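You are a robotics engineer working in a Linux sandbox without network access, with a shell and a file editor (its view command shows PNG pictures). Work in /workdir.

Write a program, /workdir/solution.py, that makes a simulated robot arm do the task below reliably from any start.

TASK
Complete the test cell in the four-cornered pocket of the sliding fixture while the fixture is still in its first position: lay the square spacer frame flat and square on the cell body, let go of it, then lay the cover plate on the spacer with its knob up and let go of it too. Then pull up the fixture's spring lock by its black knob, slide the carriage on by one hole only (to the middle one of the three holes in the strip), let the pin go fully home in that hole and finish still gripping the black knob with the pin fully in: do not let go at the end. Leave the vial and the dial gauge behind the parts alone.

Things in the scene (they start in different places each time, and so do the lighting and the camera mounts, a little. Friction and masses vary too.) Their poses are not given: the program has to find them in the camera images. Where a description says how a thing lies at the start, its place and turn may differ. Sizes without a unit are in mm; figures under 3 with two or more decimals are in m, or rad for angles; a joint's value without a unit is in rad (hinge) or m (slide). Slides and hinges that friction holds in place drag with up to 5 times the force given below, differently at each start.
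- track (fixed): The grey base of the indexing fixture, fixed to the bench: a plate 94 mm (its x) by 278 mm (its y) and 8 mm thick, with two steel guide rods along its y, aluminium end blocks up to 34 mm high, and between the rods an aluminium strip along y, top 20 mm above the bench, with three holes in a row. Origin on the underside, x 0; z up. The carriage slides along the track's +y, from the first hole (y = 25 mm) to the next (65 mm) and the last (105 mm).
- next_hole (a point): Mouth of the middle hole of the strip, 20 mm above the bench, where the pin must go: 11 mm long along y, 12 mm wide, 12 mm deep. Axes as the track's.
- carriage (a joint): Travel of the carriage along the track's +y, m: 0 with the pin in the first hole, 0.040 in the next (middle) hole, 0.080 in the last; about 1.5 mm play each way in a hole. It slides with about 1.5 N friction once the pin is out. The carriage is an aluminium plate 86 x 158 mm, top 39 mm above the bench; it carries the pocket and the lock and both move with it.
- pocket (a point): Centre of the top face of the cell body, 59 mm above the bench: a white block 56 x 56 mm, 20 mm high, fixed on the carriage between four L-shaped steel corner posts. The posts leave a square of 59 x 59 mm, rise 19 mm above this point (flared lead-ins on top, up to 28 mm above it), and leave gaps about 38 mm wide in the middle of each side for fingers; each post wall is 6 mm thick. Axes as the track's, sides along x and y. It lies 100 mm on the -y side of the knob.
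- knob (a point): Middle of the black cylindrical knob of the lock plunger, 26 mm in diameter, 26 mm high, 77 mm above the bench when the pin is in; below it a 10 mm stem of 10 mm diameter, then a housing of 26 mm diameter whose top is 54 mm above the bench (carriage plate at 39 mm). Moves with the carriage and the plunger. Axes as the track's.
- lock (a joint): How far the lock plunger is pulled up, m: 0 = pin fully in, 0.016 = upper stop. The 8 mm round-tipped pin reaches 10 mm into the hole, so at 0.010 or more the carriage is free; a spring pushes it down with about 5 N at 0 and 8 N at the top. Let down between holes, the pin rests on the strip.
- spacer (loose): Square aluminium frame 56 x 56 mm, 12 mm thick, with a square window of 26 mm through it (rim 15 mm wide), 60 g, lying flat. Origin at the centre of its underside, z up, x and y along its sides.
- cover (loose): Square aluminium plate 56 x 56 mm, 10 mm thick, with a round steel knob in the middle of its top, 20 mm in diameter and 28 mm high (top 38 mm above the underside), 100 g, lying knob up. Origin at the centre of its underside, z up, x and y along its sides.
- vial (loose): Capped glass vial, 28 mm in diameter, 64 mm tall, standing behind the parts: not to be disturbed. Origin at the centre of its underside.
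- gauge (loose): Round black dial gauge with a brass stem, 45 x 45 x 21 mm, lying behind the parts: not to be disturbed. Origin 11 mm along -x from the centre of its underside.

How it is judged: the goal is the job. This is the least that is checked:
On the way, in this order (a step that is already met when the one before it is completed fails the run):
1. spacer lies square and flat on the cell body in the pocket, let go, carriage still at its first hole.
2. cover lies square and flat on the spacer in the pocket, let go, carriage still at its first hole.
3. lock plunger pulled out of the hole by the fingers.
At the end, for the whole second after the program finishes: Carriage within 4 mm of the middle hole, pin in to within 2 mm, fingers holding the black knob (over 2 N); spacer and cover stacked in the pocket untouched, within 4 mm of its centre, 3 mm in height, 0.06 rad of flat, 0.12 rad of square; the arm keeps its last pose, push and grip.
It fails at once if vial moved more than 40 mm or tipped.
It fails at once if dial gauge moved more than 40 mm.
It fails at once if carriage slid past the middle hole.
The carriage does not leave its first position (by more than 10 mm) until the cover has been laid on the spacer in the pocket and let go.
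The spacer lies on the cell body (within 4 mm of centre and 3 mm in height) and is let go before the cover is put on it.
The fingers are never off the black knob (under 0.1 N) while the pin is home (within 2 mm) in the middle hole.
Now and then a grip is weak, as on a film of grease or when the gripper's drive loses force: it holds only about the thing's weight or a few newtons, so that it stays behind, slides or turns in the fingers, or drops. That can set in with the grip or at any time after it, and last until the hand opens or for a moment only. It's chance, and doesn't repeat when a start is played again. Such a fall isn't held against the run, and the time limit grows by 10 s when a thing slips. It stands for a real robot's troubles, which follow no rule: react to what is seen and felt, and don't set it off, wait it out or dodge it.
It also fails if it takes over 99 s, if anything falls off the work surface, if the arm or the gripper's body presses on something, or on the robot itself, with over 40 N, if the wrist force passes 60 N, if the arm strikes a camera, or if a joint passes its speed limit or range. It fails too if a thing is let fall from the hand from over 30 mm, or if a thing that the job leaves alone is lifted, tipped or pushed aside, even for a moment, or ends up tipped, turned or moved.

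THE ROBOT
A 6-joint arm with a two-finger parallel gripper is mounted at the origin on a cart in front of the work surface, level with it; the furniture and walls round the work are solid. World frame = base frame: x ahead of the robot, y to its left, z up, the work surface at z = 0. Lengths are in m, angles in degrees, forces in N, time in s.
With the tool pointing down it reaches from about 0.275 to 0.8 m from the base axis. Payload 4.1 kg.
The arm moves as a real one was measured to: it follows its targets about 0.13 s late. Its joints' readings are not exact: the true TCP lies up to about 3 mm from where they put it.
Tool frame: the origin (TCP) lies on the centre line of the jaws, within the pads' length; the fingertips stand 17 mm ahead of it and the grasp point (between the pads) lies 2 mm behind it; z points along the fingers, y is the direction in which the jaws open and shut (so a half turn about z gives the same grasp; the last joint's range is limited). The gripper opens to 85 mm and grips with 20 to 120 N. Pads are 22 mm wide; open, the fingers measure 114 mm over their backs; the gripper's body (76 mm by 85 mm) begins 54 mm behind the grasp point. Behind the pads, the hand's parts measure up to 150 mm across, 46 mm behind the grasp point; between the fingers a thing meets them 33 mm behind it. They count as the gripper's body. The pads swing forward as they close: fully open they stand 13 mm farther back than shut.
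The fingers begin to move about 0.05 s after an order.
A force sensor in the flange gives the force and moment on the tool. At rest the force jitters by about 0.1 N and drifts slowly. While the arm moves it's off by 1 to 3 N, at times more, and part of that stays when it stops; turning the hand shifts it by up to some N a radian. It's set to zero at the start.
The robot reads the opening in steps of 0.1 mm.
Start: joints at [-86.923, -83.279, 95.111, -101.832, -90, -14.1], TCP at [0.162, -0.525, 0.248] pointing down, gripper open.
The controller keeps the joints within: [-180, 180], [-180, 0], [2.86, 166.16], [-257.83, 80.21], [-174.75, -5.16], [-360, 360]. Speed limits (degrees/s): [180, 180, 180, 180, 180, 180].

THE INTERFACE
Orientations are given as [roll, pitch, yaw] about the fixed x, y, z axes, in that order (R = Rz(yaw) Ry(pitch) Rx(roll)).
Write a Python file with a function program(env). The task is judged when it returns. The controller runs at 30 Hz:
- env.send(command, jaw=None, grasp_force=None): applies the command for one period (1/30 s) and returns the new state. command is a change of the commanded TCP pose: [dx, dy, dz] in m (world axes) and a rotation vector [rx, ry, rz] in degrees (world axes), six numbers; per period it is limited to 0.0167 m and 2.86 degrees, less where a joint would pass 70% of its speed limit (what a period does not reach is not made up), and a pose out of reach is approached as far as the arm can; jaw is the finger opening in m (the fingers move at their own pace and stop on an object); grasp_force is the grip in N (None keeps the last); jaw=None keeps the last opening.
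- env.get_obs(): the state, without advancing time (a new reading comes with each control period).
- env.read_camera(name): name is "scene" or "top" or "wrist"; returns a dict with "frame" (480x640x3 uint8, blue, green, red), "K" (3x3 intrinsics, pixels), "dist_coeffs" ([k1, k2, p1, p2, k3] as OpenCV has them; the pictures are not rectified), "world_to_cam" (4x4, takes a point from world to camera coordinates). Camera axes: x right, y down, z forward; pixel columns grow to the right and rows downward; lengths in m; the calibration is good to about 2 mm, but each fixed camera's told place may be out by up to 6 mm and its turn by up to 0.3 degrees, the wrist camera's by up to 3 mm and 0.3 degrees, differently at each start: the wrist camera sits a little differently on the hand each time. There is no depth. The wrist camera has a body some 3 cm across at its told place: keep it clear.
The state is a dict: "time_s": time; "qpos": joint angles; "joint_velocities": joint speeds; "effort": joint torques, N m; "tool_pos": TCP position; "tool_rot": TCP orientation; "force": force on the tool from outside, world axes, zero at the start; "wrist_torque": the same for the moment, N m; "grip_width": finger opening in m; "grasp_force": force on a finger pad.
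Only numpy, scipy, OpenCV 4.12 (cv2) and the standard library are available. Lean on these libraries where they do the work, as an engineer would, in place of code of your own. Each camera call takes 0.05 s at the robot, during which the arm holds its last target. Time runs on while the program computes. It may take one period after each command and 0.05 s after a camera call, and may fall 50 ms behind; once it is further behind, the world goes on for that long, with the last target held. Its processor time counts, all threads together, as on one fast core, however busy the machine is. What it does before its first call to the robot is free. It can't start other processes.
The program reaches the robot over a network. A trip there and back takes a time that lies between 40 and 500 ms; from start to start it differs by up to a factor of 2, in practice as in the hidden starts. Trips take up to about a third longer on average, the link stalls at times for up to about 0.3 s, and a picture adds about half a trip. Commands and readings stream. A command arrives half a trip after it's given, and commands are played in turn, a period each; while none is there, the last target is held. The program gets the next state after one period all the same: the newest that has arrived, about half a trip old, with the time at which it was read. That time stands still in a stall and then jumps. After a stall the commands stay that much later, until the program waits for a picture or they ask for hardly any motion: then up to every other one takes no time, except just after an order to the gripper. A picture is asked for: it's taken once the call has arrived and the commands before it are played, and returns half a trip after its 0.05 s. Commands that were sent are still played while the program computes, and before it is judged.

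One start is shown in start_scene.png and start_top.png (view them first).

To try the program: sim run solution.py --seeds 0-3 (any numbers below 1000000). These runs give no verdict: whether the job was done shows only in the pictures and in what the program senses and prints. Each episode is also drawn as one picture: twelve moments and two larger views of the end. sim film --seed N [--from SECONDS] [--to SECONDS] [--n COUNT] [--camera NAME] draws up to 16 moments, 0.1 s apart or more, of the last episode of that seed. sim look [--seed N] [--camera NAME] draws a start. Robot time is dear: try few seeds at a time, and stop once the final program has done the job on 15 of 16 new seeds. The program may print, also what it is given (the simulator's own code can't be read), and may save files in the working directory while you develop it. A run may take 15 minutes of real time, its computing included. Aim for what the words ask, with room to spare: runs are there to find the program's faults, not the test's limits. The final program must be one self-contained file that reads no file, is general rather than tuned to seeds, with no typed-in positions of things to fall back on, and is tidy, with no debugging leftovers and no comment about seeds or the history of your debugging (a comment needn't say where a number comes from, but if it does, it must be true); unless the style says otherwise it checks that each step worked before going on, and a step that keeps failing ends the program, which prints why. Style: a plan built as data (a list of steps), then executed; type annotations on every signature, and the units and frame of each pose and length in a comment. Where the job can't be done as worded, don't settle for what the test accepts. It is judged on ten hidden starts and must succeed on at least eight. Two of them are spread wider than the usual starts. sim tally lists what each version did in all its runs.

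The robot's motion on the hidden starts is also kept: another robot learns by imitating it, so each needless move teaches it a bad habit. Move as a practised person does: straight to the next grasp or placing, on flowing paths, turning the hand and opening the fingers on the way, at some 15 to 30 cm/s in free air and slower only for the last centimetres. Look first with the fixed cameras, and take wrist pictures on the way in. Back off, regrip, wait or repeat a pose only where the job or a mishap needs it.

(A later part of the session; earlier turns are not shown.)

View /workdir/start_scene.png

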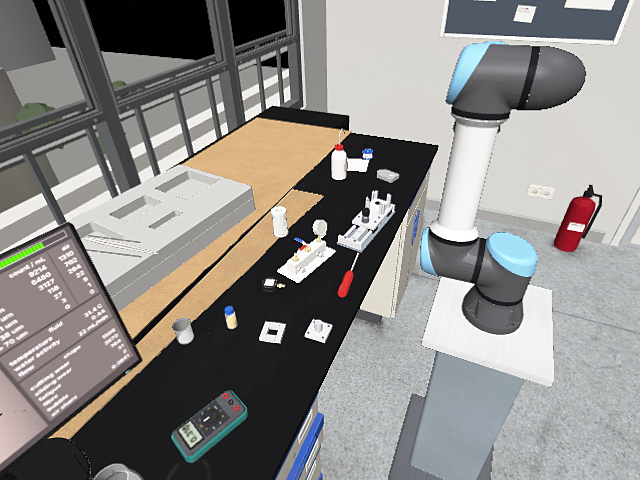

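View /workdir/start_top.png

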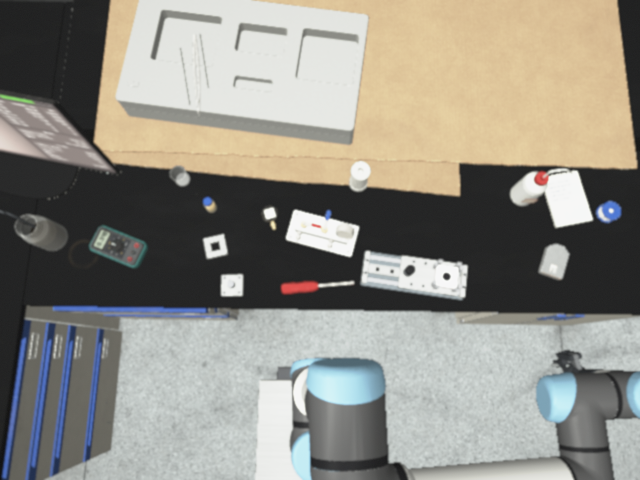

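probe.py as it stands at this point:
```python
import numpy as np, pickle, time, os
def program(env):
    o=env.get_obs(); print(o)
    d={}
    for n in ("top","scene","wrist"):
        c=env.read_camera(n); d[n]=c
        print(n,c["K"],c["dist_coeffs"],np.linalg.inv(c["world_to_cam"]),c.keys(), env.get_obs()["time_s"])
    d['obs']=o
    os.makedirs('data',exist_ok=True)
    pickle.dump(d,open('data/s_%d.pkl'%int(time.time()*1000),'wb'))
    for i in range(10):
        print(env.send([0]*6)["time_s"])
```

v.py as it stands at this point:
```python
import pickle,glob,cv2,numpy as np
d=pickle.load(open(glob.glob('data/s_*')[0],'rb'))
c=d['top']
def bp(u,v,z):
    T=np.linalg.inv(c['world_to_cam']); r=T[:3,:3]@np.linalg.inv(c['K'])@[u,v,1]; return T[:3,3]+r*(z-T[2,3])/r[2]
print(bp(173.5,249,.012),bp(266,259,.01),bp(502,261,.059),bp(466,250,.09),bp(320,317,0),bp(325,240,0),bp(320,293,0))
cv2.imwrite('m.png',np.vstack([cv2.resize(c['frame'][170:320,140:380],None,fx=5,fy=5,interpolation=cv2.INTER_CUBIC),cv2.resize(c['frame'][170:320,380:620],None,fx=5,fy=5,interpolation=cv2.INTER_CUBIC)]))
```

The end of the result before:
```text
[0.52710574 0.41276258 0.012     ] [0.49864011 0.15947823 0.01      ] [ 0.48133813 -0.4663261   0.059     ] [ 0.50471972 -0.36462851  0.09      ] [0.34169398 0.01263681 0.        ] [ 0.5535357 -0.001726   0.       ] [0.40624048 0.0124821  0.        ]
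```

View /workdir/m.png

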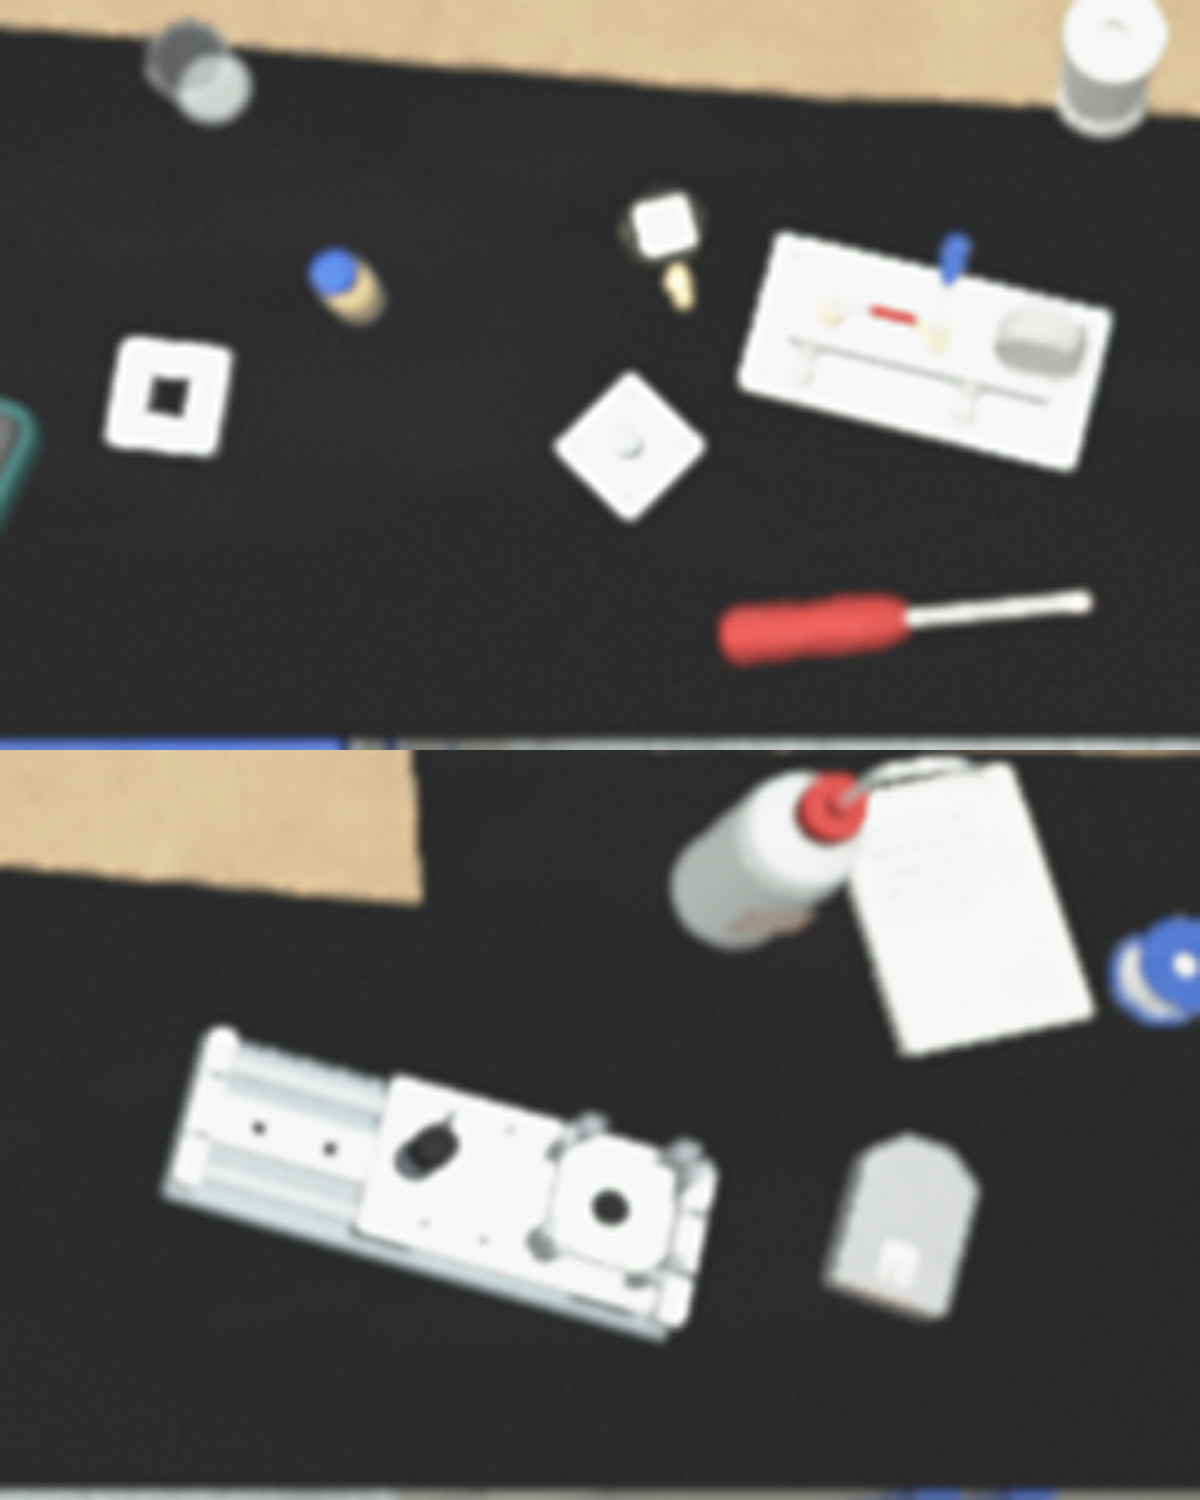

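```bash
cd /workdir; cat > probe.py <<'E'
import numpy as np, pickle, time, os
from scipy.spatial.transform import Rotation as Ro
def program(env):
    o=env.get_obs(); P=o['tool_pos'].copy(); Y=o['tool_rot'][2]
    log=[];pics=[]
    def send(c,**k):
        o=env.send(c,**k); log.append((P.copy(),Y,o)); return o
    def mv(p,y,**k):
        nonlocal P,Y
        p=np.array(p);p0=P.copy();y0=Y
        n=int(30*max(np.linalg.norm(p-P)/.2,abs(y-Y)/45,.5))
        for i in range(1,n+1):
            s=i/n; s=s*s*(3-2*s); q=p0+(p-p0)*s; yy=y0+(y-y0)*s
            c=[*(q-P),0,0,yy-Y];P=q;Y=yy;send(c,**k)
    def pic(w=0):
        for i in range(w): send([0]*6)
        c=env.read_camera('wrist'); c['obs']=env.get_obs(); c['P']=P.copy(); c['Y']=Y; pics.append(c)
    fy=-13
    mv([.49,-.42,.22],-90+fy);pic();pic(10)
    mv([.495,-.38,.16],-90+fy);pic(5)
    mv([.527,.39,.16],-90);pic(5)
    mv([.527,.412,.08],-90-5,jaw=.075);pic(5)
    mv([.527,.412,.018],-90-5);pic(5)
    for i in range(30): send([0]*6,jaw=.04,grasp_force=40)
    pic()
    mv([.527,.412,.16],-95);pic(5)
    mv([.49,-.43,.16],-90+fy);pic(5)
    mv([.486,-.445,.125],-90+fy);pic(5)
    mv([.481,-.466,.115],-90+fy);pic(5)
    pickle.dump((log,pics),open('data/p1.pkl','wb'))
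E
sim run probe.py --seeds 0; python3 -c "
import pickle,cv2,numpy as np
log,p=pickle.load(open('data/p1.pkl','rb'))
I=[c['frame'] for c in p]+[p[0]['frame']*0]
cv2.imwrite('m.png',np.vstack([np.hstack(I[i:i+3]) for i in (0,3,6,9)]))
for c in p: print(c['P'],c['obs']['tool_pos'],c['obs']['tool_rot'],c['obs']['grip_width'],c['obs']['force'])
"
```

View /workdir/m.png

```text
seed 0: ran (20.2 s)
  peaks (forces smoothed over 0.04 s; joint_speed as a share of its limit): {'wrist_N': 7.78, 'joint_speed': 0.32}
seed 0 drawn, picture: /workdir/pics/film_2_0.png
1 run
[ 0.49 -0.42  0.22] [ 0.48926948 -0.42019308  0.220003  ] [ 1.79998703e+02  3.48778201e-03 -1.02895199e+02] 0.085396 [ 3.03634049 -1.21439836 -0.33632438]
[ 0.49 -0.42  0.22] [ 0.48999886 -0.42000284  0.2199948 ] [ 1.79998968e+02  5.79933168e-04 -1.03000394e+02] 0.085396 [ 2.24534762 -0.72248676 -1.32952244]
[ 0.495 -0.38   0.16 ] [ 0.4949989  -0.3800351   0.16007967] [ 1.79994958e+02  4.38490558e-03 -1.02996956e+02] 0.085396 [ 1.48214563 -1.0315152   0.02011754]
[0.527 0.39  0.16 ] [0.526994   0.3899795  0.16000196] [-1.79999721e+02 -1.03227710e-04 -8.99988354e+01] 0.085396 [ 1.9917043   0.1465833  -0.65404549]
[0.527 0.412 0.08 ] [0.5269647  0.41195322 0.08005001] [ 1.79989373e+02 -5.93986843e-03 -9.49876930e+01] 0.07503599999999999 [ 2.1096806  -0.54396634 -0.07763476]
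[0.527 0.412 0.018] [0.52696841 0.41198142 0.01803785] [ 1.79991133e+02 -4.86609549e-03 -9.50007566e+01] 0.07503599999999999 [ 1.25860479 -1.71333731  0.19532629]
[0.527 0.412 0.018] [0.52723409 0.41212397 0.01839441] [-1.79954815e+02  3.06260928e-02 -9.50007436e+01] 0.054611999999999994 [ 2.79277589 -0.49722571  3.75123165]
[0.527 0.412 0.16 ] [0.52699694 0.41199218 0.15986472] [-1.79999124e+02  2.89188586e-04 -9.50007569e+01] 0.054611999999999994 [ 1.60908216 -0.2498226  -1.52761483]
[ 0.49 -0.43  0.16] [ 0.48997668 -0.42995517  0.15991906] [ 1.79991171e+02  6.26770407e-03 -1.03001082e+02] 0.054611999999999994 [ 2.54318996 -0.54134296 -1.34451597]
[ 0.486 -0.445  0.125] [ 0.48597096 -0.44494299  0.12494038] [ 1.79987606e+02  1.05740688e-02 -1.03001770e+02] 0.054611999999999994 [ 1.8410297   0.01787459 -1.16427068]
[ 0.481 -0.466  0.115] [ 0.48097167 -0.46594507  0.11491998] [ 1.79990401e+02  8.55019680e-03 -1.03002457e+02] 0.054611999999999994 [ 1.94373172 -0.13262612 -1.26689927]
```

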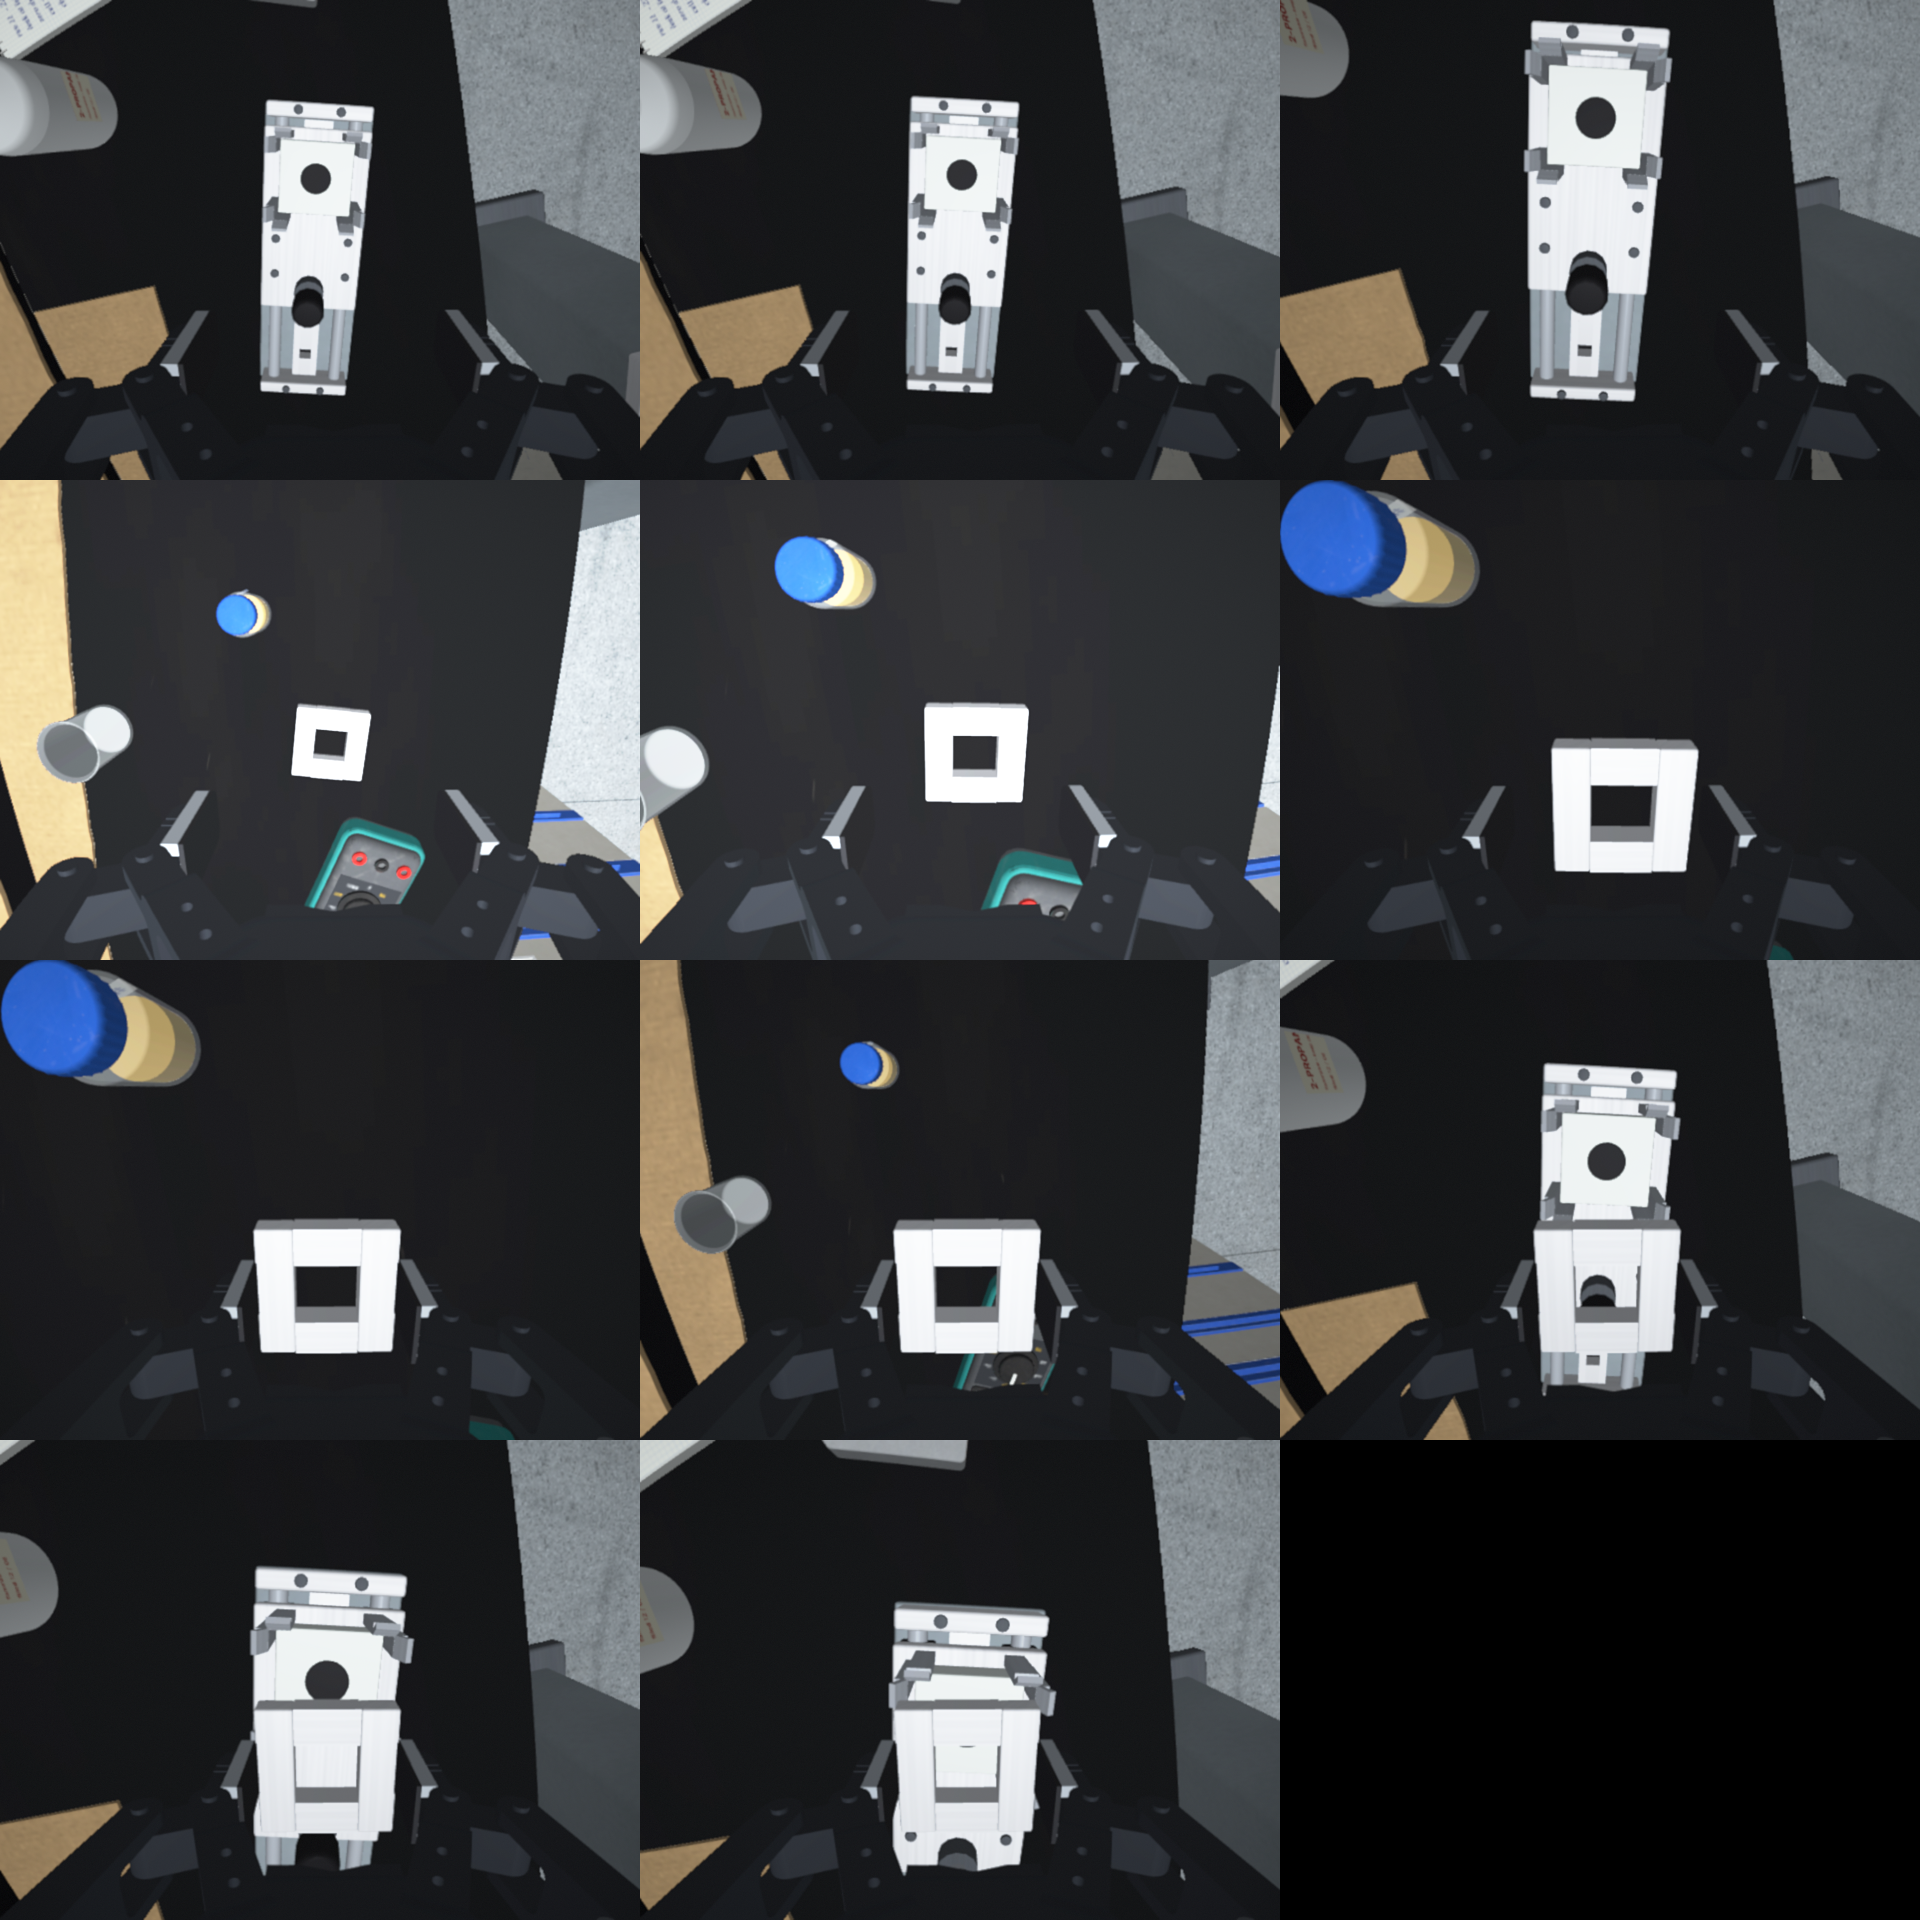

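```bash
cd /workdir; cat > v.py <<'E'
import pickle,glob,cv2,numpy as np
from scipy.spatial.transform import Rotation as Ro
np.set_printoptions(precision=4,suppress=True,linewidth=200)
log,p=pickle.load(open('data/p1.pkl','rb'))
a=cv2.resize(p[2]['frame'][0:420,220:420],None,fx=3.5,fy=3.5,interpolation=cv2.INTER_CUBIC)
b=cv2.resize(p[8]['frame'][60:480,220:420],None,fx=3.5,fy=3.5,interpolation=cv2.INTER_CUBIC)
cv2.imwrite('m.png',np.hstack([a,b]))
for c in p:
    T=np.eye(4);T[:3,:3]=Ro.from_euler('xyz',c['obs']['tool_rot'],degrees=True).as_matrix();T[:3,3]=c['obs']['tool_pos']
    X=np.linalg.inv(c['world_to_cam']@T); print(X[:3,3],Ro.from_matrix(X[:3,:3]).as_euler('xyz',degrees=True))
for i,(P,Y,o) in enumerate(log):
    if i%4==0 or 255<i<320: print(i,o['time_s'],P,o['tool_pos'],o['force'].round(1),round(o['grip_width'],4),round(o['grasp_force'],1))
E
python3 v.py
```

View /workdir/m.png

```text
[ 0.0749  0.0012 -0.1263] [-16.7796  -0.0716  89.5002]
[ 0.0723 -0.0027 -0.1257] [-16.7801  -0.0673  89.9638]
[ 0.0727 -0.0028 -0.1263] [-16.7956  -0.0479  89.9535]
[ 0.0725 -0.0027 -0.1257] [-16.7823  -0.0678  89.963 ]
[ 0.0725 -0.0028 -0.1264] [-16.7575  -0.0275  89.8903]
[ 0.0723 -0.0027 -0.1263] [-16.7621  -0.037   89.9648]
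[ 0.0723 -0.0027 -0.1257] [-16.7806  -0.0664  89.964 ]
[ 0.0722 -0.0028 -0.1251] [-16.806   -0.1076  89.9623]
[ 0.0721 -0.0027 -0.1257] [-16.7802  -0.0674  89.967 ]
[ 0.0721 -0.0027 -0.126 ] [-16.7938  -0.0507  89.9693]
[ 0.0721 -0.0027 -0.1258] [-16.7844  -0.0613  89.9704]
0 0.0 [ 0.1628 -0.5253  0.2483] [ 0.1624 -0.5254  0.2483] [0. 0. 0.] 0.0854 0.0
4 0.0833 [ 0.1713 -0.5226  0.2475] [ 0.1624 -0.5255  0.2483] [-0.2 -0.4  0.1] 0.0854 0.0
8 0.2167 [ 0.1894 -0.5168  0.246 ] [ 0.1633 -0.5252  0.2482] [-1.4  0.2 -0.2] 0.0854 0.0
12 0.35 [ 0.2154 -0.5084  0.2437] [ 0.1709 -0.5228  0.2476] [-1.2  1.8  1.1] 0.0854 0.0
16 0.4833 [ 0.2474 -0.4981  0.241 ] [ 0.1879 -0.5174  0.2461] [-0.3 -0.3 -0.1] 0.0854 0.0
20 0.6167 [ 0.2833 -0.4865  0.2379] [ 0.2128 -0.5095  0.244 ] [-1.8  0.3 -0.8] 0.0854 0.0
24 0.75 [ 0.3214 -0.4743  0.2346] [ 0.2439 -0.4996  0.2412] [-2.6 -1.4  1.1] 0.0854 0.0
28 0.8833 [ 0.3597 -0.4619  0.2313] [ 0.2792 -0.4883  0.2383] [-1.2 -1.6 -1. ] 0.0854 0.0
32 1.0167 [ 0.3964 -0.4501  0.2281] [ 0.3169 -0.4762  0.235 ] [ 2.2 -0.2 -0.5] 0.0854 0.0
36 1.15 [ 0.4295 -0.4395  0.2252] [ 0.355  -0.4639  0.2318] [ 2.2 -0.6 -0.3] 0.0854 0.0
40 1.2833 [ 0.4572 -0.4306  0.2228] [ 0.3917 -0.452   0.2286] [-0.2 -0.4  0.2] 0.0854 0.0
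44 1.4167 [ 0.4775 -0.424   0.2211] [ 0.4251 -0.4412  0.2257] [ 1.1 -0.6 -1.8] 0.0854 0.0
48 1.55 [ 0.4885 -0.4205  0.2201] [ 0.4533 -0.432   0.2232] [ 2.2  0.1 -0.2] 0.0854 0.0
52 1.9833 [ 0.49 -0.42  0.22] [ 0.4898 -0.42    0.22  ] [ 2.8 -1.  -0.7] 0.0854 0.0
56 2.1167 [ 0.49 -0.42  0.22] [ 0.49 -0.42  0.22] [ 2.2 -0.6 -0.8] 0.0854 0.0
60 2.25 [ 0.49 -0.42  0.22] [ 0.49 -0.42  0.22] [ 2.  -0.4 -1.2] 0.0854 0.0
64 2.6833 [ 0.4909 -0.413   0.2095] [ 0.49 -0.42  0.22] [ 2.2 -0.8 -1.1] 0.0854 0.0
68 2.8167 [ 0.4927 -0.398   0.187 ] [ 0.4901 -0.4197  0.2195] [ 2.5 -1.5  0.1] 0.0854 0.0
72 2.95 [ 0.4945 -0.3842  0.1662] [ 0.491  -0.4135  0.21  ] [ 2.9 -1.7  1.9] 0.0854 0.0
76 3.0833 [ 0.495 -0.38   0.16 ] [ 0.4927 -0.3999  0.1895] [3.3 0.2 0.9] 0.0854 0.0
80 3.2167 [ 0.495 -0.38   0.16 ] [ 0.4943 -0.3863  0.1694] [ 2.2 -1.8  0.3] 0.0854 0.0
84 3.65 [ 0.4951 -0.3773  0.16  ] [ 0.495 -0.38   0.16 ] [ 1.6 -1.   0.2] 0.0854 0.0
88 3.7833 [ 0.4954 -0.3693  0.16  ] [ 0.495  -0.3799  0.16  ] [ 1.7 -1.9  0.1] 0.0854 0.0
92 3.9167 [ 0.496  -0.3566  0.16  ] [ 0.4951 -0.3773  0.16  ] [ 2.4 -1.4 -1. ] 0.0854 0.0
96 4.05 [ 0.4967 -0.3394  0.16  ] [ 0.4954 -0.37    0.16  ] [ 2.5 -1.7 -0.5] 0.0854 0.0
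100 4.1833 [ 0.4976 -0.3182  0.16  ] [ 0.4959 -0.3578  0.16  ] [ 2.5 -3.2 -0.6] 0.0854 0.0
104 4.3167 [ 0.4986 -0.2934  0.16  ] [ 0.4967 -0.3412  0.16  ] [ 2.  -1.3 -0.5] 0.0854 0.0
108 4.45 [ 0.4998 -0.2653  0.16  ] [ 0.4976 -0.3205  0.16  ] [ 3.1 -1.2 -1.4] 0.0854 0.0
112 4.5833 [ 0.5011 -0.2343  0.16  ] [ 0.4986 -0.2961  0.16  ] [ 2.7 -2.1 -0.4] 0.0854 0.0
116 4.7167 [ 0.5024 -0.2009  0.16  ] [ 0.4998 -0.2684  0.16  ] [ 1.7 -2.5 -0.1] 0.0854 0.0
120 4.85 [ 0.5039 -0.1653  0.16  ] [ 0.5012 -0.2378  0.16  ] [ 2.5 -3.2 -1.2] 0.0854 0.0
124 4.9833 [ 0.5055 -0.1281  0.16  ] [ 0.5026 -0.2047  0.16  ] [ 4.  -2.2  0.9] 0.0854 0.0
128 5.1167 [ 0.5071 -0.0895  0.16  ] [ 0.5041 -0.1694  0.16  ] [ 0.7 -1.6 -1. ] 0.0854 0.0
132 5.25 [ 0.5087 -0.0501  0.16  ] [ 0.5057 -0.1324  0.16  ] [ 1.6 -4.9  0.6] 0.0854 0.0
136 5.3833 [ 0.5104 -0.0101  0.16  ] [ 0.5073 -0.0941  0.16  ] [ 1.9 -0.5 -0.3] 0.0854 0.0
140 5.5167 [0.512  0.0301 0.16  ] [ 0.509  -0.0548  0.1601] [ 0.5 -3.1  2.1] 0.0854 0.0
144 5.65 [0.5137 0.07   0.16  ] [ 0.5106 -0.0149  0.16  ] [ 0.6 -1.3  1. ] 0.0854 0.0
148 5.7833 [0.5153 0.1093 0.16  ] [0.5123 0.0252 0.16  ] [ 2.7 -3.4  1.2] 0.0854 0.0
152 5.9167 [0.5169 0.1475 0.16  ] [0.5139 0.0651 0.16  ] [ 2.9 -2.4  0.7] 0.0854 0.0
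156 6.05 [0.5185 0.1844 0.16  ] [0.5156 0.1044 0.16  ] [ 1.8 -0.9  0.1] 0.0854 0.0
160 6.1833 [0.5199 0.2194 0.16  ] [0.5171 0.1427 0.1601] [ 1.1 -1.4  1.1] 0.0854 0.0
164 6.3167 [0.5213 0.2523 0.16  ] [0.5186 0.1797 0.1601] [-0.1 -2.3  1.1] 0.0854 0.0
168 6.45 [0.5225 0.2826 0.16  ] [0.5201 0.2149 0.1601] [ 1.2 -0.1 -0.6] 0.0854 0.0
172 6.5833 [0.5237 0.3099 0.16  ] [0.5214 0.248  0.1601] [ 0.2 -1.7 -0.6] 0.0854 0.0
176 6.7167 [0.5247 0.3339 0.16  ] [0.5226 0.2786 0.1601] [ 2.1 -1.8  0.8] 0.0854 0.0
180 6.85 [0.5255 0.3541 0.16  ] [0.5237 0.3063 0.1601] [ 3.1 -0.7  1.2] 0.0854 0.0
184 6.9833 [0.5262 0.3702 0.16  ] [0.5247 0.3306 0.16  ] [ 1.5 -0.4 -0. ] 0.0854 0.0
188 7.1167 [0.5267 0.3818 0.16  ] [0.5255 0.3513 0.16  ] [1.1 0.5 0.6] 0.0854 0.0
192 7.25 [0.5269 0.3885 0.16  ] [0.5261 0.3679 0.16  ] [ 0.9 -0.6 -1.8] 0.0854 0.0
196 7.3833 [0.527 0.39  0.16 ] [0.5266 0.38   0.1601] [ 1.8 -0.6 -0. ] 0.0854 0.0
200 7.5167 [0.527 0.39  0.16 ] [0.5269 0.3873 0.16  ] [ 1.9  0.  -0.2] 0.0854 0.0
204 7.95 [0.527  0.3939 0.146 ] [0.527 0.39  0.16 ] [ 2.2 -0.1 -0.7] 0.0854 0.0
208 8.0833 [0.527  0.4021 0.116 ] [0.5271 0.3902 0.1594] [ 2.1 -0.1  0.6] 0.0799 0.0
212 8.2167 [0.527  0.4097 0.0883] [0.5274 0.3939 0.1468] [0.3 0.1 1.8] 0.075 0.0
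216 8.35 [0.527 0.412 0.08 ] [0.5273 0.4013 0.1195] [ 0.3 -2.5  1. ] 0.075 0.0
220 8.4833 [0.527 0.412 0.08 ] [0.527  0.4085 0.0925] [ 1.4 -0.9  0.1] 0.075 0.0
224 8.9167 [0.527  0.412  0.0691] [0.527 0.412 0.08 ] [ 1.6 -0.8  0.1] 0.075 0.0
228 9.05 [0.527  0.412  0.0459] [0.5271 0.412  0.0795] [ 1.  -1.4  0.5] 0.075 0.0
232 9.1833 [0.527  0.412  0.0244] [0.5273 0.4122 0.0697] [ 1.7 -1.4  1.6] 0.075 0.0
236 9.3167 [0.527 0.412 0.018] [0.5272 0.4121 0.0486] [ 2.  -0.2 -0.2] 0.075 0.0
240 9.45 [0.527 0.412 0.018] [0.5269 0.412  0.0277] [ 2.1 -0.6  0. ] 0.075 0.0
244 9.8833 [0.527 0.412 0.018] [0.527 0.412 0.018] [ 1.7 -1.7  0.1] 0.075 0.0
248 10.0167 [0.527 0.412 0.018] [0.527 0.412 0.018] [ 1.2 -1.7  1.1] 0.0693 0.3
252 10.15 [0.527 0.412 0.018] [0.5273 0.4121 0.0185] [ 2.5 -0.3  2. ] 0.0546 43.8
256 10.2833 [0.527 0.412 0.018] [0.5272 0.4121 0.0184] [ 3.2 -0.2  3.7] 0.0546 43.8
257 10.3167 [0.527 0.412 0.018] [0.5272 0.4121 0.0184] [ 2.7 -0.8  3.6] 0.0546 43.8
258 10.35 [0.527 0.412 0.018] [0.5272 0.4121 0.0184] [ 2.9 -0.7  3.6] 0.0546 43.8
259 10.3833 [0.527 0.412 0.018] [0.5272 0.4121 0.0184] [ 2.5 -0.6  3.8] 0.0546 43.8
260 10.4167 [0.527 0.412 0.018] [0.5272 0.4121 0.0184] [ 2.6 -0.7  4. ] 0.0546 43.8
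261 10.45 [0.527 0.412 0.018] [0.5272 0.4121 0.0184] [ 2.8 -0.5  3.6] 0.0546 43.8
262 10.4833 [0.527 0.412 0.018] [0.5272 0.4121 0.0184] [ 3.  -0.5  3.8] 0.0546 43.8
263 10.5167 [0.527 0.412 0.018] [0.5272 0.4121 0.0184] [ 2.8 -0.4  3.6] 0.0546 43.8
264 10.55 [0.527 0.412 0.018] [0.5272 0.4121 0.0184] [ 3.  -0.3  3.7] 0.0546 43.8
265 10.5833 [0.527 0.412 0.018] [0.5272 0.4121 0.0184] [ 2.9 -0.6  3.6] 0.0546 43.8
266 10.6167 [0.527 0.412 0.018] [0.5272 0.4121 0.0184] [ 2.7 -0.5  3.9] 0.0546 43.8
267 10.65 [0.527 0.412 0.018] [0.5272 0.4121 0.0184] [ 2.9 -0.4  3.9] 0.0546 43.8
268 10.6833 [0.527 0.412 0.018] [0.5272 0.4121 0.0184] [ 3.  -0.4  3.7] 0.0546 43.8
269 10.7167 [0.527 0.412 0.018] [0.5272 0.4121 0.0184] [ 2.8 -0.5  3.9] 0.0546 43.8
270 10.75 [0.527 0.412 0.018] [0.5272 0.4121 0.0184] [ 2.4 -0.3  3.7] 0.0546 43.8
271 11.0833 [0.527  0.412  0.0189] [0.5272 0.4121 0.0184] [ 2.9 -0.8  3.5] 0.0546 43.8
272 11.1167 [0.527  0.412  0.0216] [0.5272 0.4121 0.0184] [ 2.5 -0.6  3.7] 0.0546 43.8
273 11.15 [0.527  0.412  0.0259] [0.5272 0.4121 0.0184] [ 2.8 -0.5  3.4] 0.0546 43.8
274 11.1833 [0.527  0.412  0.0315] [0.5272 0.4121 0.0184] [ 2.9 -0.5  3.6] 0.0546 43.8
275 11.2167 [0.527  0.412  0.0383] [0.5272 0.4121 0.0184] [ 2.5 -0.3  3.2] 0.0546 43.8
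276 11.25 [0.527  0.412  0.0462] [0.5272 0.4121 0.0184] [ 2.9 -0.6  3.5] 0.0546 43.8
277 11.2833 [0.527  0.412  0.0548] [0.5272 0.4121 0.0185] [ 2.7 -0.7  0.3] 0.0546 43.5
278 11.3167 [0.527  0.412  0.0641] [0.527  0.412  0.0188] [ 1.8 -1.3 -2. ] 0.0546 43.4
279 11.35 [0.527  0.412  0.0739] [0.5268 0.4119 0.0199] [ 1.  -0.3 -2.4] 0.0546 43.4
280 11.3833 [0.527  0.412  0.0839] [0.5267 0.4118 0.0222] [ 1.3 -0.8 -2.6] 0.0546 43.4
281 11.4167 [0.527  0.412  0.0941] [0.5267 0.4118 0.0259] [ 1.8 -2.5 -4.6] 0.0546 43.4
282 11.45 [0.527  0.412  0.1041] [0.5267 0.4118 0.0307] [ 1.8 -1.5 -4.5] 0.0546 43.4
283 11.4833 [0.527  0.412  0.1139] [0.5267 0.4118 0.0368] [ 1.5 -0.7 -4.4] 0.0546 43.4
284 11.5167 [0.527  0.412  0.1232] [0.5268 0.4119 0.0439] [ 1.6 -1.3 -3.7] 0.0546 43.4
285 11.55 [0.527  0.412  0.1318] [0.5269 0.4119 0.0519] [ 1.1 -0.7 -3. ] 0.0546 43.4
286 11.5833 [0.527  0.412  0.1397] [0.527  0.412  0.0606] [ 1.  -0.1 -2.7] 0.0546 43.4
287 11.6167 [0.527  0.412  0.1465] [0.5271 0.412  0.0698] [ 0.8 -1.8 -1.6] 0.0546 43.4
288 11.65 [0.527  0.412  0.1521] [0.5272 0.4121 0.0795] [ 2.9 -1.1  0.1] 0.0546 43.4
289 11.6833 [0.527  0.412  0.1564] [0.5272 0.4121 0.0893] [ 2.  -2.3  0.8] 0.0546 43.4
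290 11.7167 [0.527  0.412  0.1591] [0.5273 0.4121 0.0991] [ 1.7 -2.3 -0.4] 0.0546 43.4
291 11.75 [0.527 0.412 0.16 ] [0.5273 0.4122 0.1087] [ 2.2 -2.7 -0.6] 0.0546 43.4
292 11.7833 [0.527 0.412 0.16 ] [0.5274 0.4122 0.1179] [ 2.9 -2.4 -0.4] 0.0546 43.4
293 11.8167 [0.527 0.412 0.16 ] [0.5274 0.4122 0.1266] [ 0.5 -1.7 -0.1] 0.0546 43.4
294 11.85 [0.527 0.412 0.16 ] [0.5274 0.4122 0.1346] [ 1.  -1.8  0.6] 0.0546 43.4
295 11.8833 [0.527 0.412 0.16 ] [0.5274 0.4122 0.1416] [ 1.3 -2.4 -0.8] 0.0546 43.4
296 11.9167 [0.527 0.412 0.16 ] [0.5274 0.4122 0.1475] [ 3.4 -0.8  1.2] 0.0546 43.4
297 12.25 [0.527  0.4118 0.16  ] [0.527  0.412  0.1599] [ 2.  -0.2 -1.4] 0.0546 43.4
298 12.2833 [0.527  0.4114 0.16  ] [0.527  0.412  0.1599] [ 1.8 -0.5 -1.6] 0.0546 43.4
299 12.3167 [0.5269 0.4106 0.16  ] [0.527  0.412  0.1599] [ 1.8 -0.3 -1.7] 0.0546 43.4
300 12.35 [0.5269 0.4095 0.16  ] [0.527  0.412  0.1599] [ 1.9 -0.3 -1.6] 0.0546 43.4
301 12.3833 [0.5268 0.4081 0.16  ] [0.527  0.412  0.1599] [ 1.6  0.2 -1.3] 0.0546 43.4
302 12.4167 [0.5268 0.4065 0.16  ] [0.527  0.412  0.1599] [ 1.5 -0.3 -1.8] 0.0546 43.4
303 12.45 [0.5267 0.4045 0.16  ] [0.527  0.4119 0.1599] [ 1.5 -0.3 -1.2] 0.0546 43.4
304 12.4833 [0.5266 0.4022 0.16  ] [0.527  0.4118 0.1599] [ 2.1  0.1 -1. ] 0.0546 43.4
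305 12.5167 [0.5265 0.3997 0.16  ] [0.527  0.4116 0.1599] [ 2.2  0.4 -1.8] 0.0546 43.4
306 12.55 [0.5263 0.3969 0.16  ] [0.5269 0.4111 0.1599] [ 2.   0.4 -0.7] 0.0546 43.4
307 12.5833 [0.5262 0.3939 0.16  ] [0.5269 0.4104 0.1599] [ 2.4  0.6 -1.3] 0.0546 43.4
308 12.6167 [0.5261 0.3905 0.16  ] [0.5268 0.4095 0.1599] [ 1.6  0.3 -0.7] 0.0546 43.4
309 12.65 [0.5259 0.387  0.16  ] [0.5268 0.4082 0.1599] [ 2.1  0.4 -0.8] 0.0546 43.4
310 12.6833 [0.5257 0.3831 0.16  ] [0.5267 0.4067 0.1599] [ 1.4 -0.5 -1.3] 0.0546 43.4
311 12.7167 [0.5256 0.379  0.16  ] [0.5266 0.4049 0.1599] [ 1.5 -0.  -1.6] 0.0546 43.4
312 12.75 [0.5254 0.3747 0.16  ] [0.5265 0.4028 0.1599] [0.7 0.1 0.1] 0.0546 43.4
313 12.7833 [0.5252 0.3702 0.16  ] [0.5264 0.4004 0.1599] [ 1.5  0.5 -0.6] 0.0546 43.4
314 12.8167 [0.525  0.3654 0.16  ] [0.5263 0.3977 0.1599] [ 1.4 -0.4 -1.4] 0.0546 43.4
315 12.85 [0.5247 0.3603 0.16  ] [0.5262 0.3948 0.1599] [ 0.9  0.1 -0.6] 0.0546 43.4
316 12.8833 [0.5245 0.3551 0.16  ] [0.5261 0.3916 0.1599] [ 1.   0.7 -0.6] 0.0546 43.4
317 12.9167 [0.5243 0.3496 0.16  ] [0.5259 0.3882 0.1599] [ 1.6 -0.9 -1.6] 0.0546 43.4
318 12.95 [0.524 0.344 0.16 ] [0.5258 0.3845 0.1599] [ 1.8 -1.1 -0.3] 0.0546 43.4
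319 12.9833 [0.5238 0.3381 0.16  ] [0.5256 0.3805 0.1599] [ 1.8 -0.6 -0.6] 0.0546 43.4
320 13.0167 [0.5235 0.332  0.16  ] [0.5254 0.3763 0.1599] [ 2.8 -1.7 -1.9] 0.0546 43.4
324 13.15 [0.5223 0.3057 0.16  ] [0.5246 0.3571 0.1599] [ 3.2 -0.2 -1.3] 0.0546 43.4
328 13.2833 [0.5211 0.2767 0.16  ] [0.5237 0.3345 0.16  ] [ 1.4 -0.3 -2.1] 0.0546 43.4
332 13.4167 [0.5197 0.2451 0.16  ] [0.5226 0.3086 0.16  ] [ 2.6  1.2 -0.7] 0.0546 43.4
336 13.55 [0.5182 0.2113 0.16  ] [0.5214 0.2799 0.16  ] [ 1.3  0.7 -1.1] 0.0546 43.4
340 13.6833 [0.5166 0.1757 0.16  ] [0.5201 0.2486 0.16  ] [ 3.   0.1 -0.8] 0.0546 43.4
344 13.8167 [0.515  0.1385 0.16  ] [0.5186 0.2151 0.16  ] [ 0.7 -1.8 -1.7] 0.0546 43.4
348 13.95 [0.5133 0.1001 0.16  ] [0.5171 0.1797 0.16  ] [-0.3 -0.4  0.3] 0.0546 43.4
352 14.0833 [0.5116 0.0609 0.16  ] [0.5155 0.1428 0.16  ] [1.5 0.7 1.8] 0.0546 43.4
356 14.2167 [0.5098 0.021  0.16  ] [0.5139 0.1046 0.16  ] [ 2.7 -0.8 -1.1] 0.0546 43.4
360 14.35 [ 0.5081 -0.019   0.16  ] [0.5122 0.0655 0.16  ] [ 2.8  0.3 -1.1] 0.0546 43.4
364 14.4833 [ 0.5063 -0.059   0.16  ] [0.5104 0.0258 0.16  ] [1.5 0.3 0.1] 0.0546 43.4
368 14.6167 [ 0.5046 -0.0986  0.16  ] [ 0.5087 -0.0142  0.16  ] [ 1.5 -1.2 -1.2] 0.0546 43.4
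372 14.75 [ 0.5029 -0.1375  0.16  ] [ 0.5069 -0.0541  0.16  ] [ 1.8 -1.1 -1. ] 0.0546 43.4
376 14.8833 [ 0.5012 -0.1753  0.16  ] [ 0.5052 -0.0937  0.1599] [ 1.4 -2.2 -2.8] 0.0546 43.4
380 15.0167 [ 0.4996 -0.2117  0.16  ] [ 0.5035 -0.1326  0.16  ] [ 1.2 -2.4 -2.9] 0.0546 43.4
384 15.15 [ 0.4981 -0.2464  0.16  ] [ 0.5018 -0.1705  0.16  ] [ 0.6  0.6 -1.3] 0.0546 43.4
388 15.2833 [ 0.4966 -0.2792  0.16  ] [ 0.5001 -0.2071  0.16  ] [ 2.7 -0.2 -1.3] 0.0546 43.4
392 15.4167 [ 0.4953 -0.3095  0.16  ] [ 0.4986 -0.242   0.16  ] [ 1.8 -1.6  1.1] 0.0546 43.4
396 15.55 [ 0.4941 -0.3372  0.16  ] [ 0.4971 -0.275   0.16  ] [ 1.9 -2.3 -2. ] 0.0546 43.4
400 15.6833 [ 0.493 -0.362  0.16 ] [ 0.4957 -0.3056  0.16  ] [ 4.  -0.9 -1.5] 0.0546 43.4
404 15.8167 [ 0.492  -0.3834  0.16  ] [ 0.4944 -0.3336  0.16  ] [ 2.6 -0.9 -0.8] 0.0546 43.4
408 15.95 [ 0.4913 -0.4011  0.16  ] [ 0.4932 -0.3587  0.16  ] [ 2.4 -0.4 -1.1] 0.0546 43.4
412 16.0833 [ 0.4907 -0.4149  0.16  ] [ 0.4922 -0.3805  0.1599] [ 3.7 -1.1 -1.2] 0.0546 43.4
416 16.2167 [ 0.4902 -0.4245  0.16  ] [ 0.4914 -0.3987  0.1599] [ 2.3 -1.2 -0.8] 0.0546 43.4
420 16.35 [ 0.49   -0.4294  0.16  ] [ 0.4907 -0.4129  0.1599] [ 1.9 -2.  -0.9] 0.0546 43.4
424 16.4833 [ 0.49 -0.43  0.16] [ 0.4903 -0.423   0.1599] [ 3.1 -0.8 -1.7] 0.0546 43.4
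428 16.9167 [ 0.4899 -0.4302  0.1596] [ 0.49   -0.43    0.1599] [ 2.2 -0.5 -1.3] 0.0546 43.4
432 17.05 [ 0.489  -0.4339  0.1509] [ 0.49   -0.43    0.1599] [ 2.4 -0.7 -1.5] 0.0546 43.4
436 17.1833 [ 0.4874 -0.4397  0.1373] [ 0.4899 -0.4304  0.1591] [ 2.  -0.1 -0.9] 0.0546 43.4
440 17.3167 [ 0.4862 -0.4443  0.1267] [ 0.4891 -0.4337  0.1516] [ 2.  -0.9 -0.3] 0.0546 43.4
444 17.45 [ 0.486 -0.445  0.125] [ 0.4876 -0.439   0.1389] [ 1.4 -1.8 -1.8] 0.0546 43.4
448 17.8833 [ 0.4859 -0.4453  0.1249] [ 0.486  -0.445   0.1249] [ 1.8 -0.2 -0.7] 0.0546 43.4
452 18.0167 [ 0.4847 -0.4504  0.1224] [ 0.486  -0.445   0.1249] [ 1.7 -0.2 -0.9] 0.0546 43.4
456 18.15 [ 0.4828 -0.4586  0.1185] [ 0.4859 -0.4456  0.1247] [ 2.3 -0.2 -0.7] 0.0546 43.4
460 18.2833 [ 0.4812 -0.465   0.1155] [ 0.4848 -0.4501  0.1226] [ 3.9 -0.8 -1.1] 0.0546 43.4
464 18.4167 [ 0.481 -0.466  0.115] [ 0.483  -0.4576  0.119 ] [ 1.6 -0.8 -0.1] 0.0546 43.4
```

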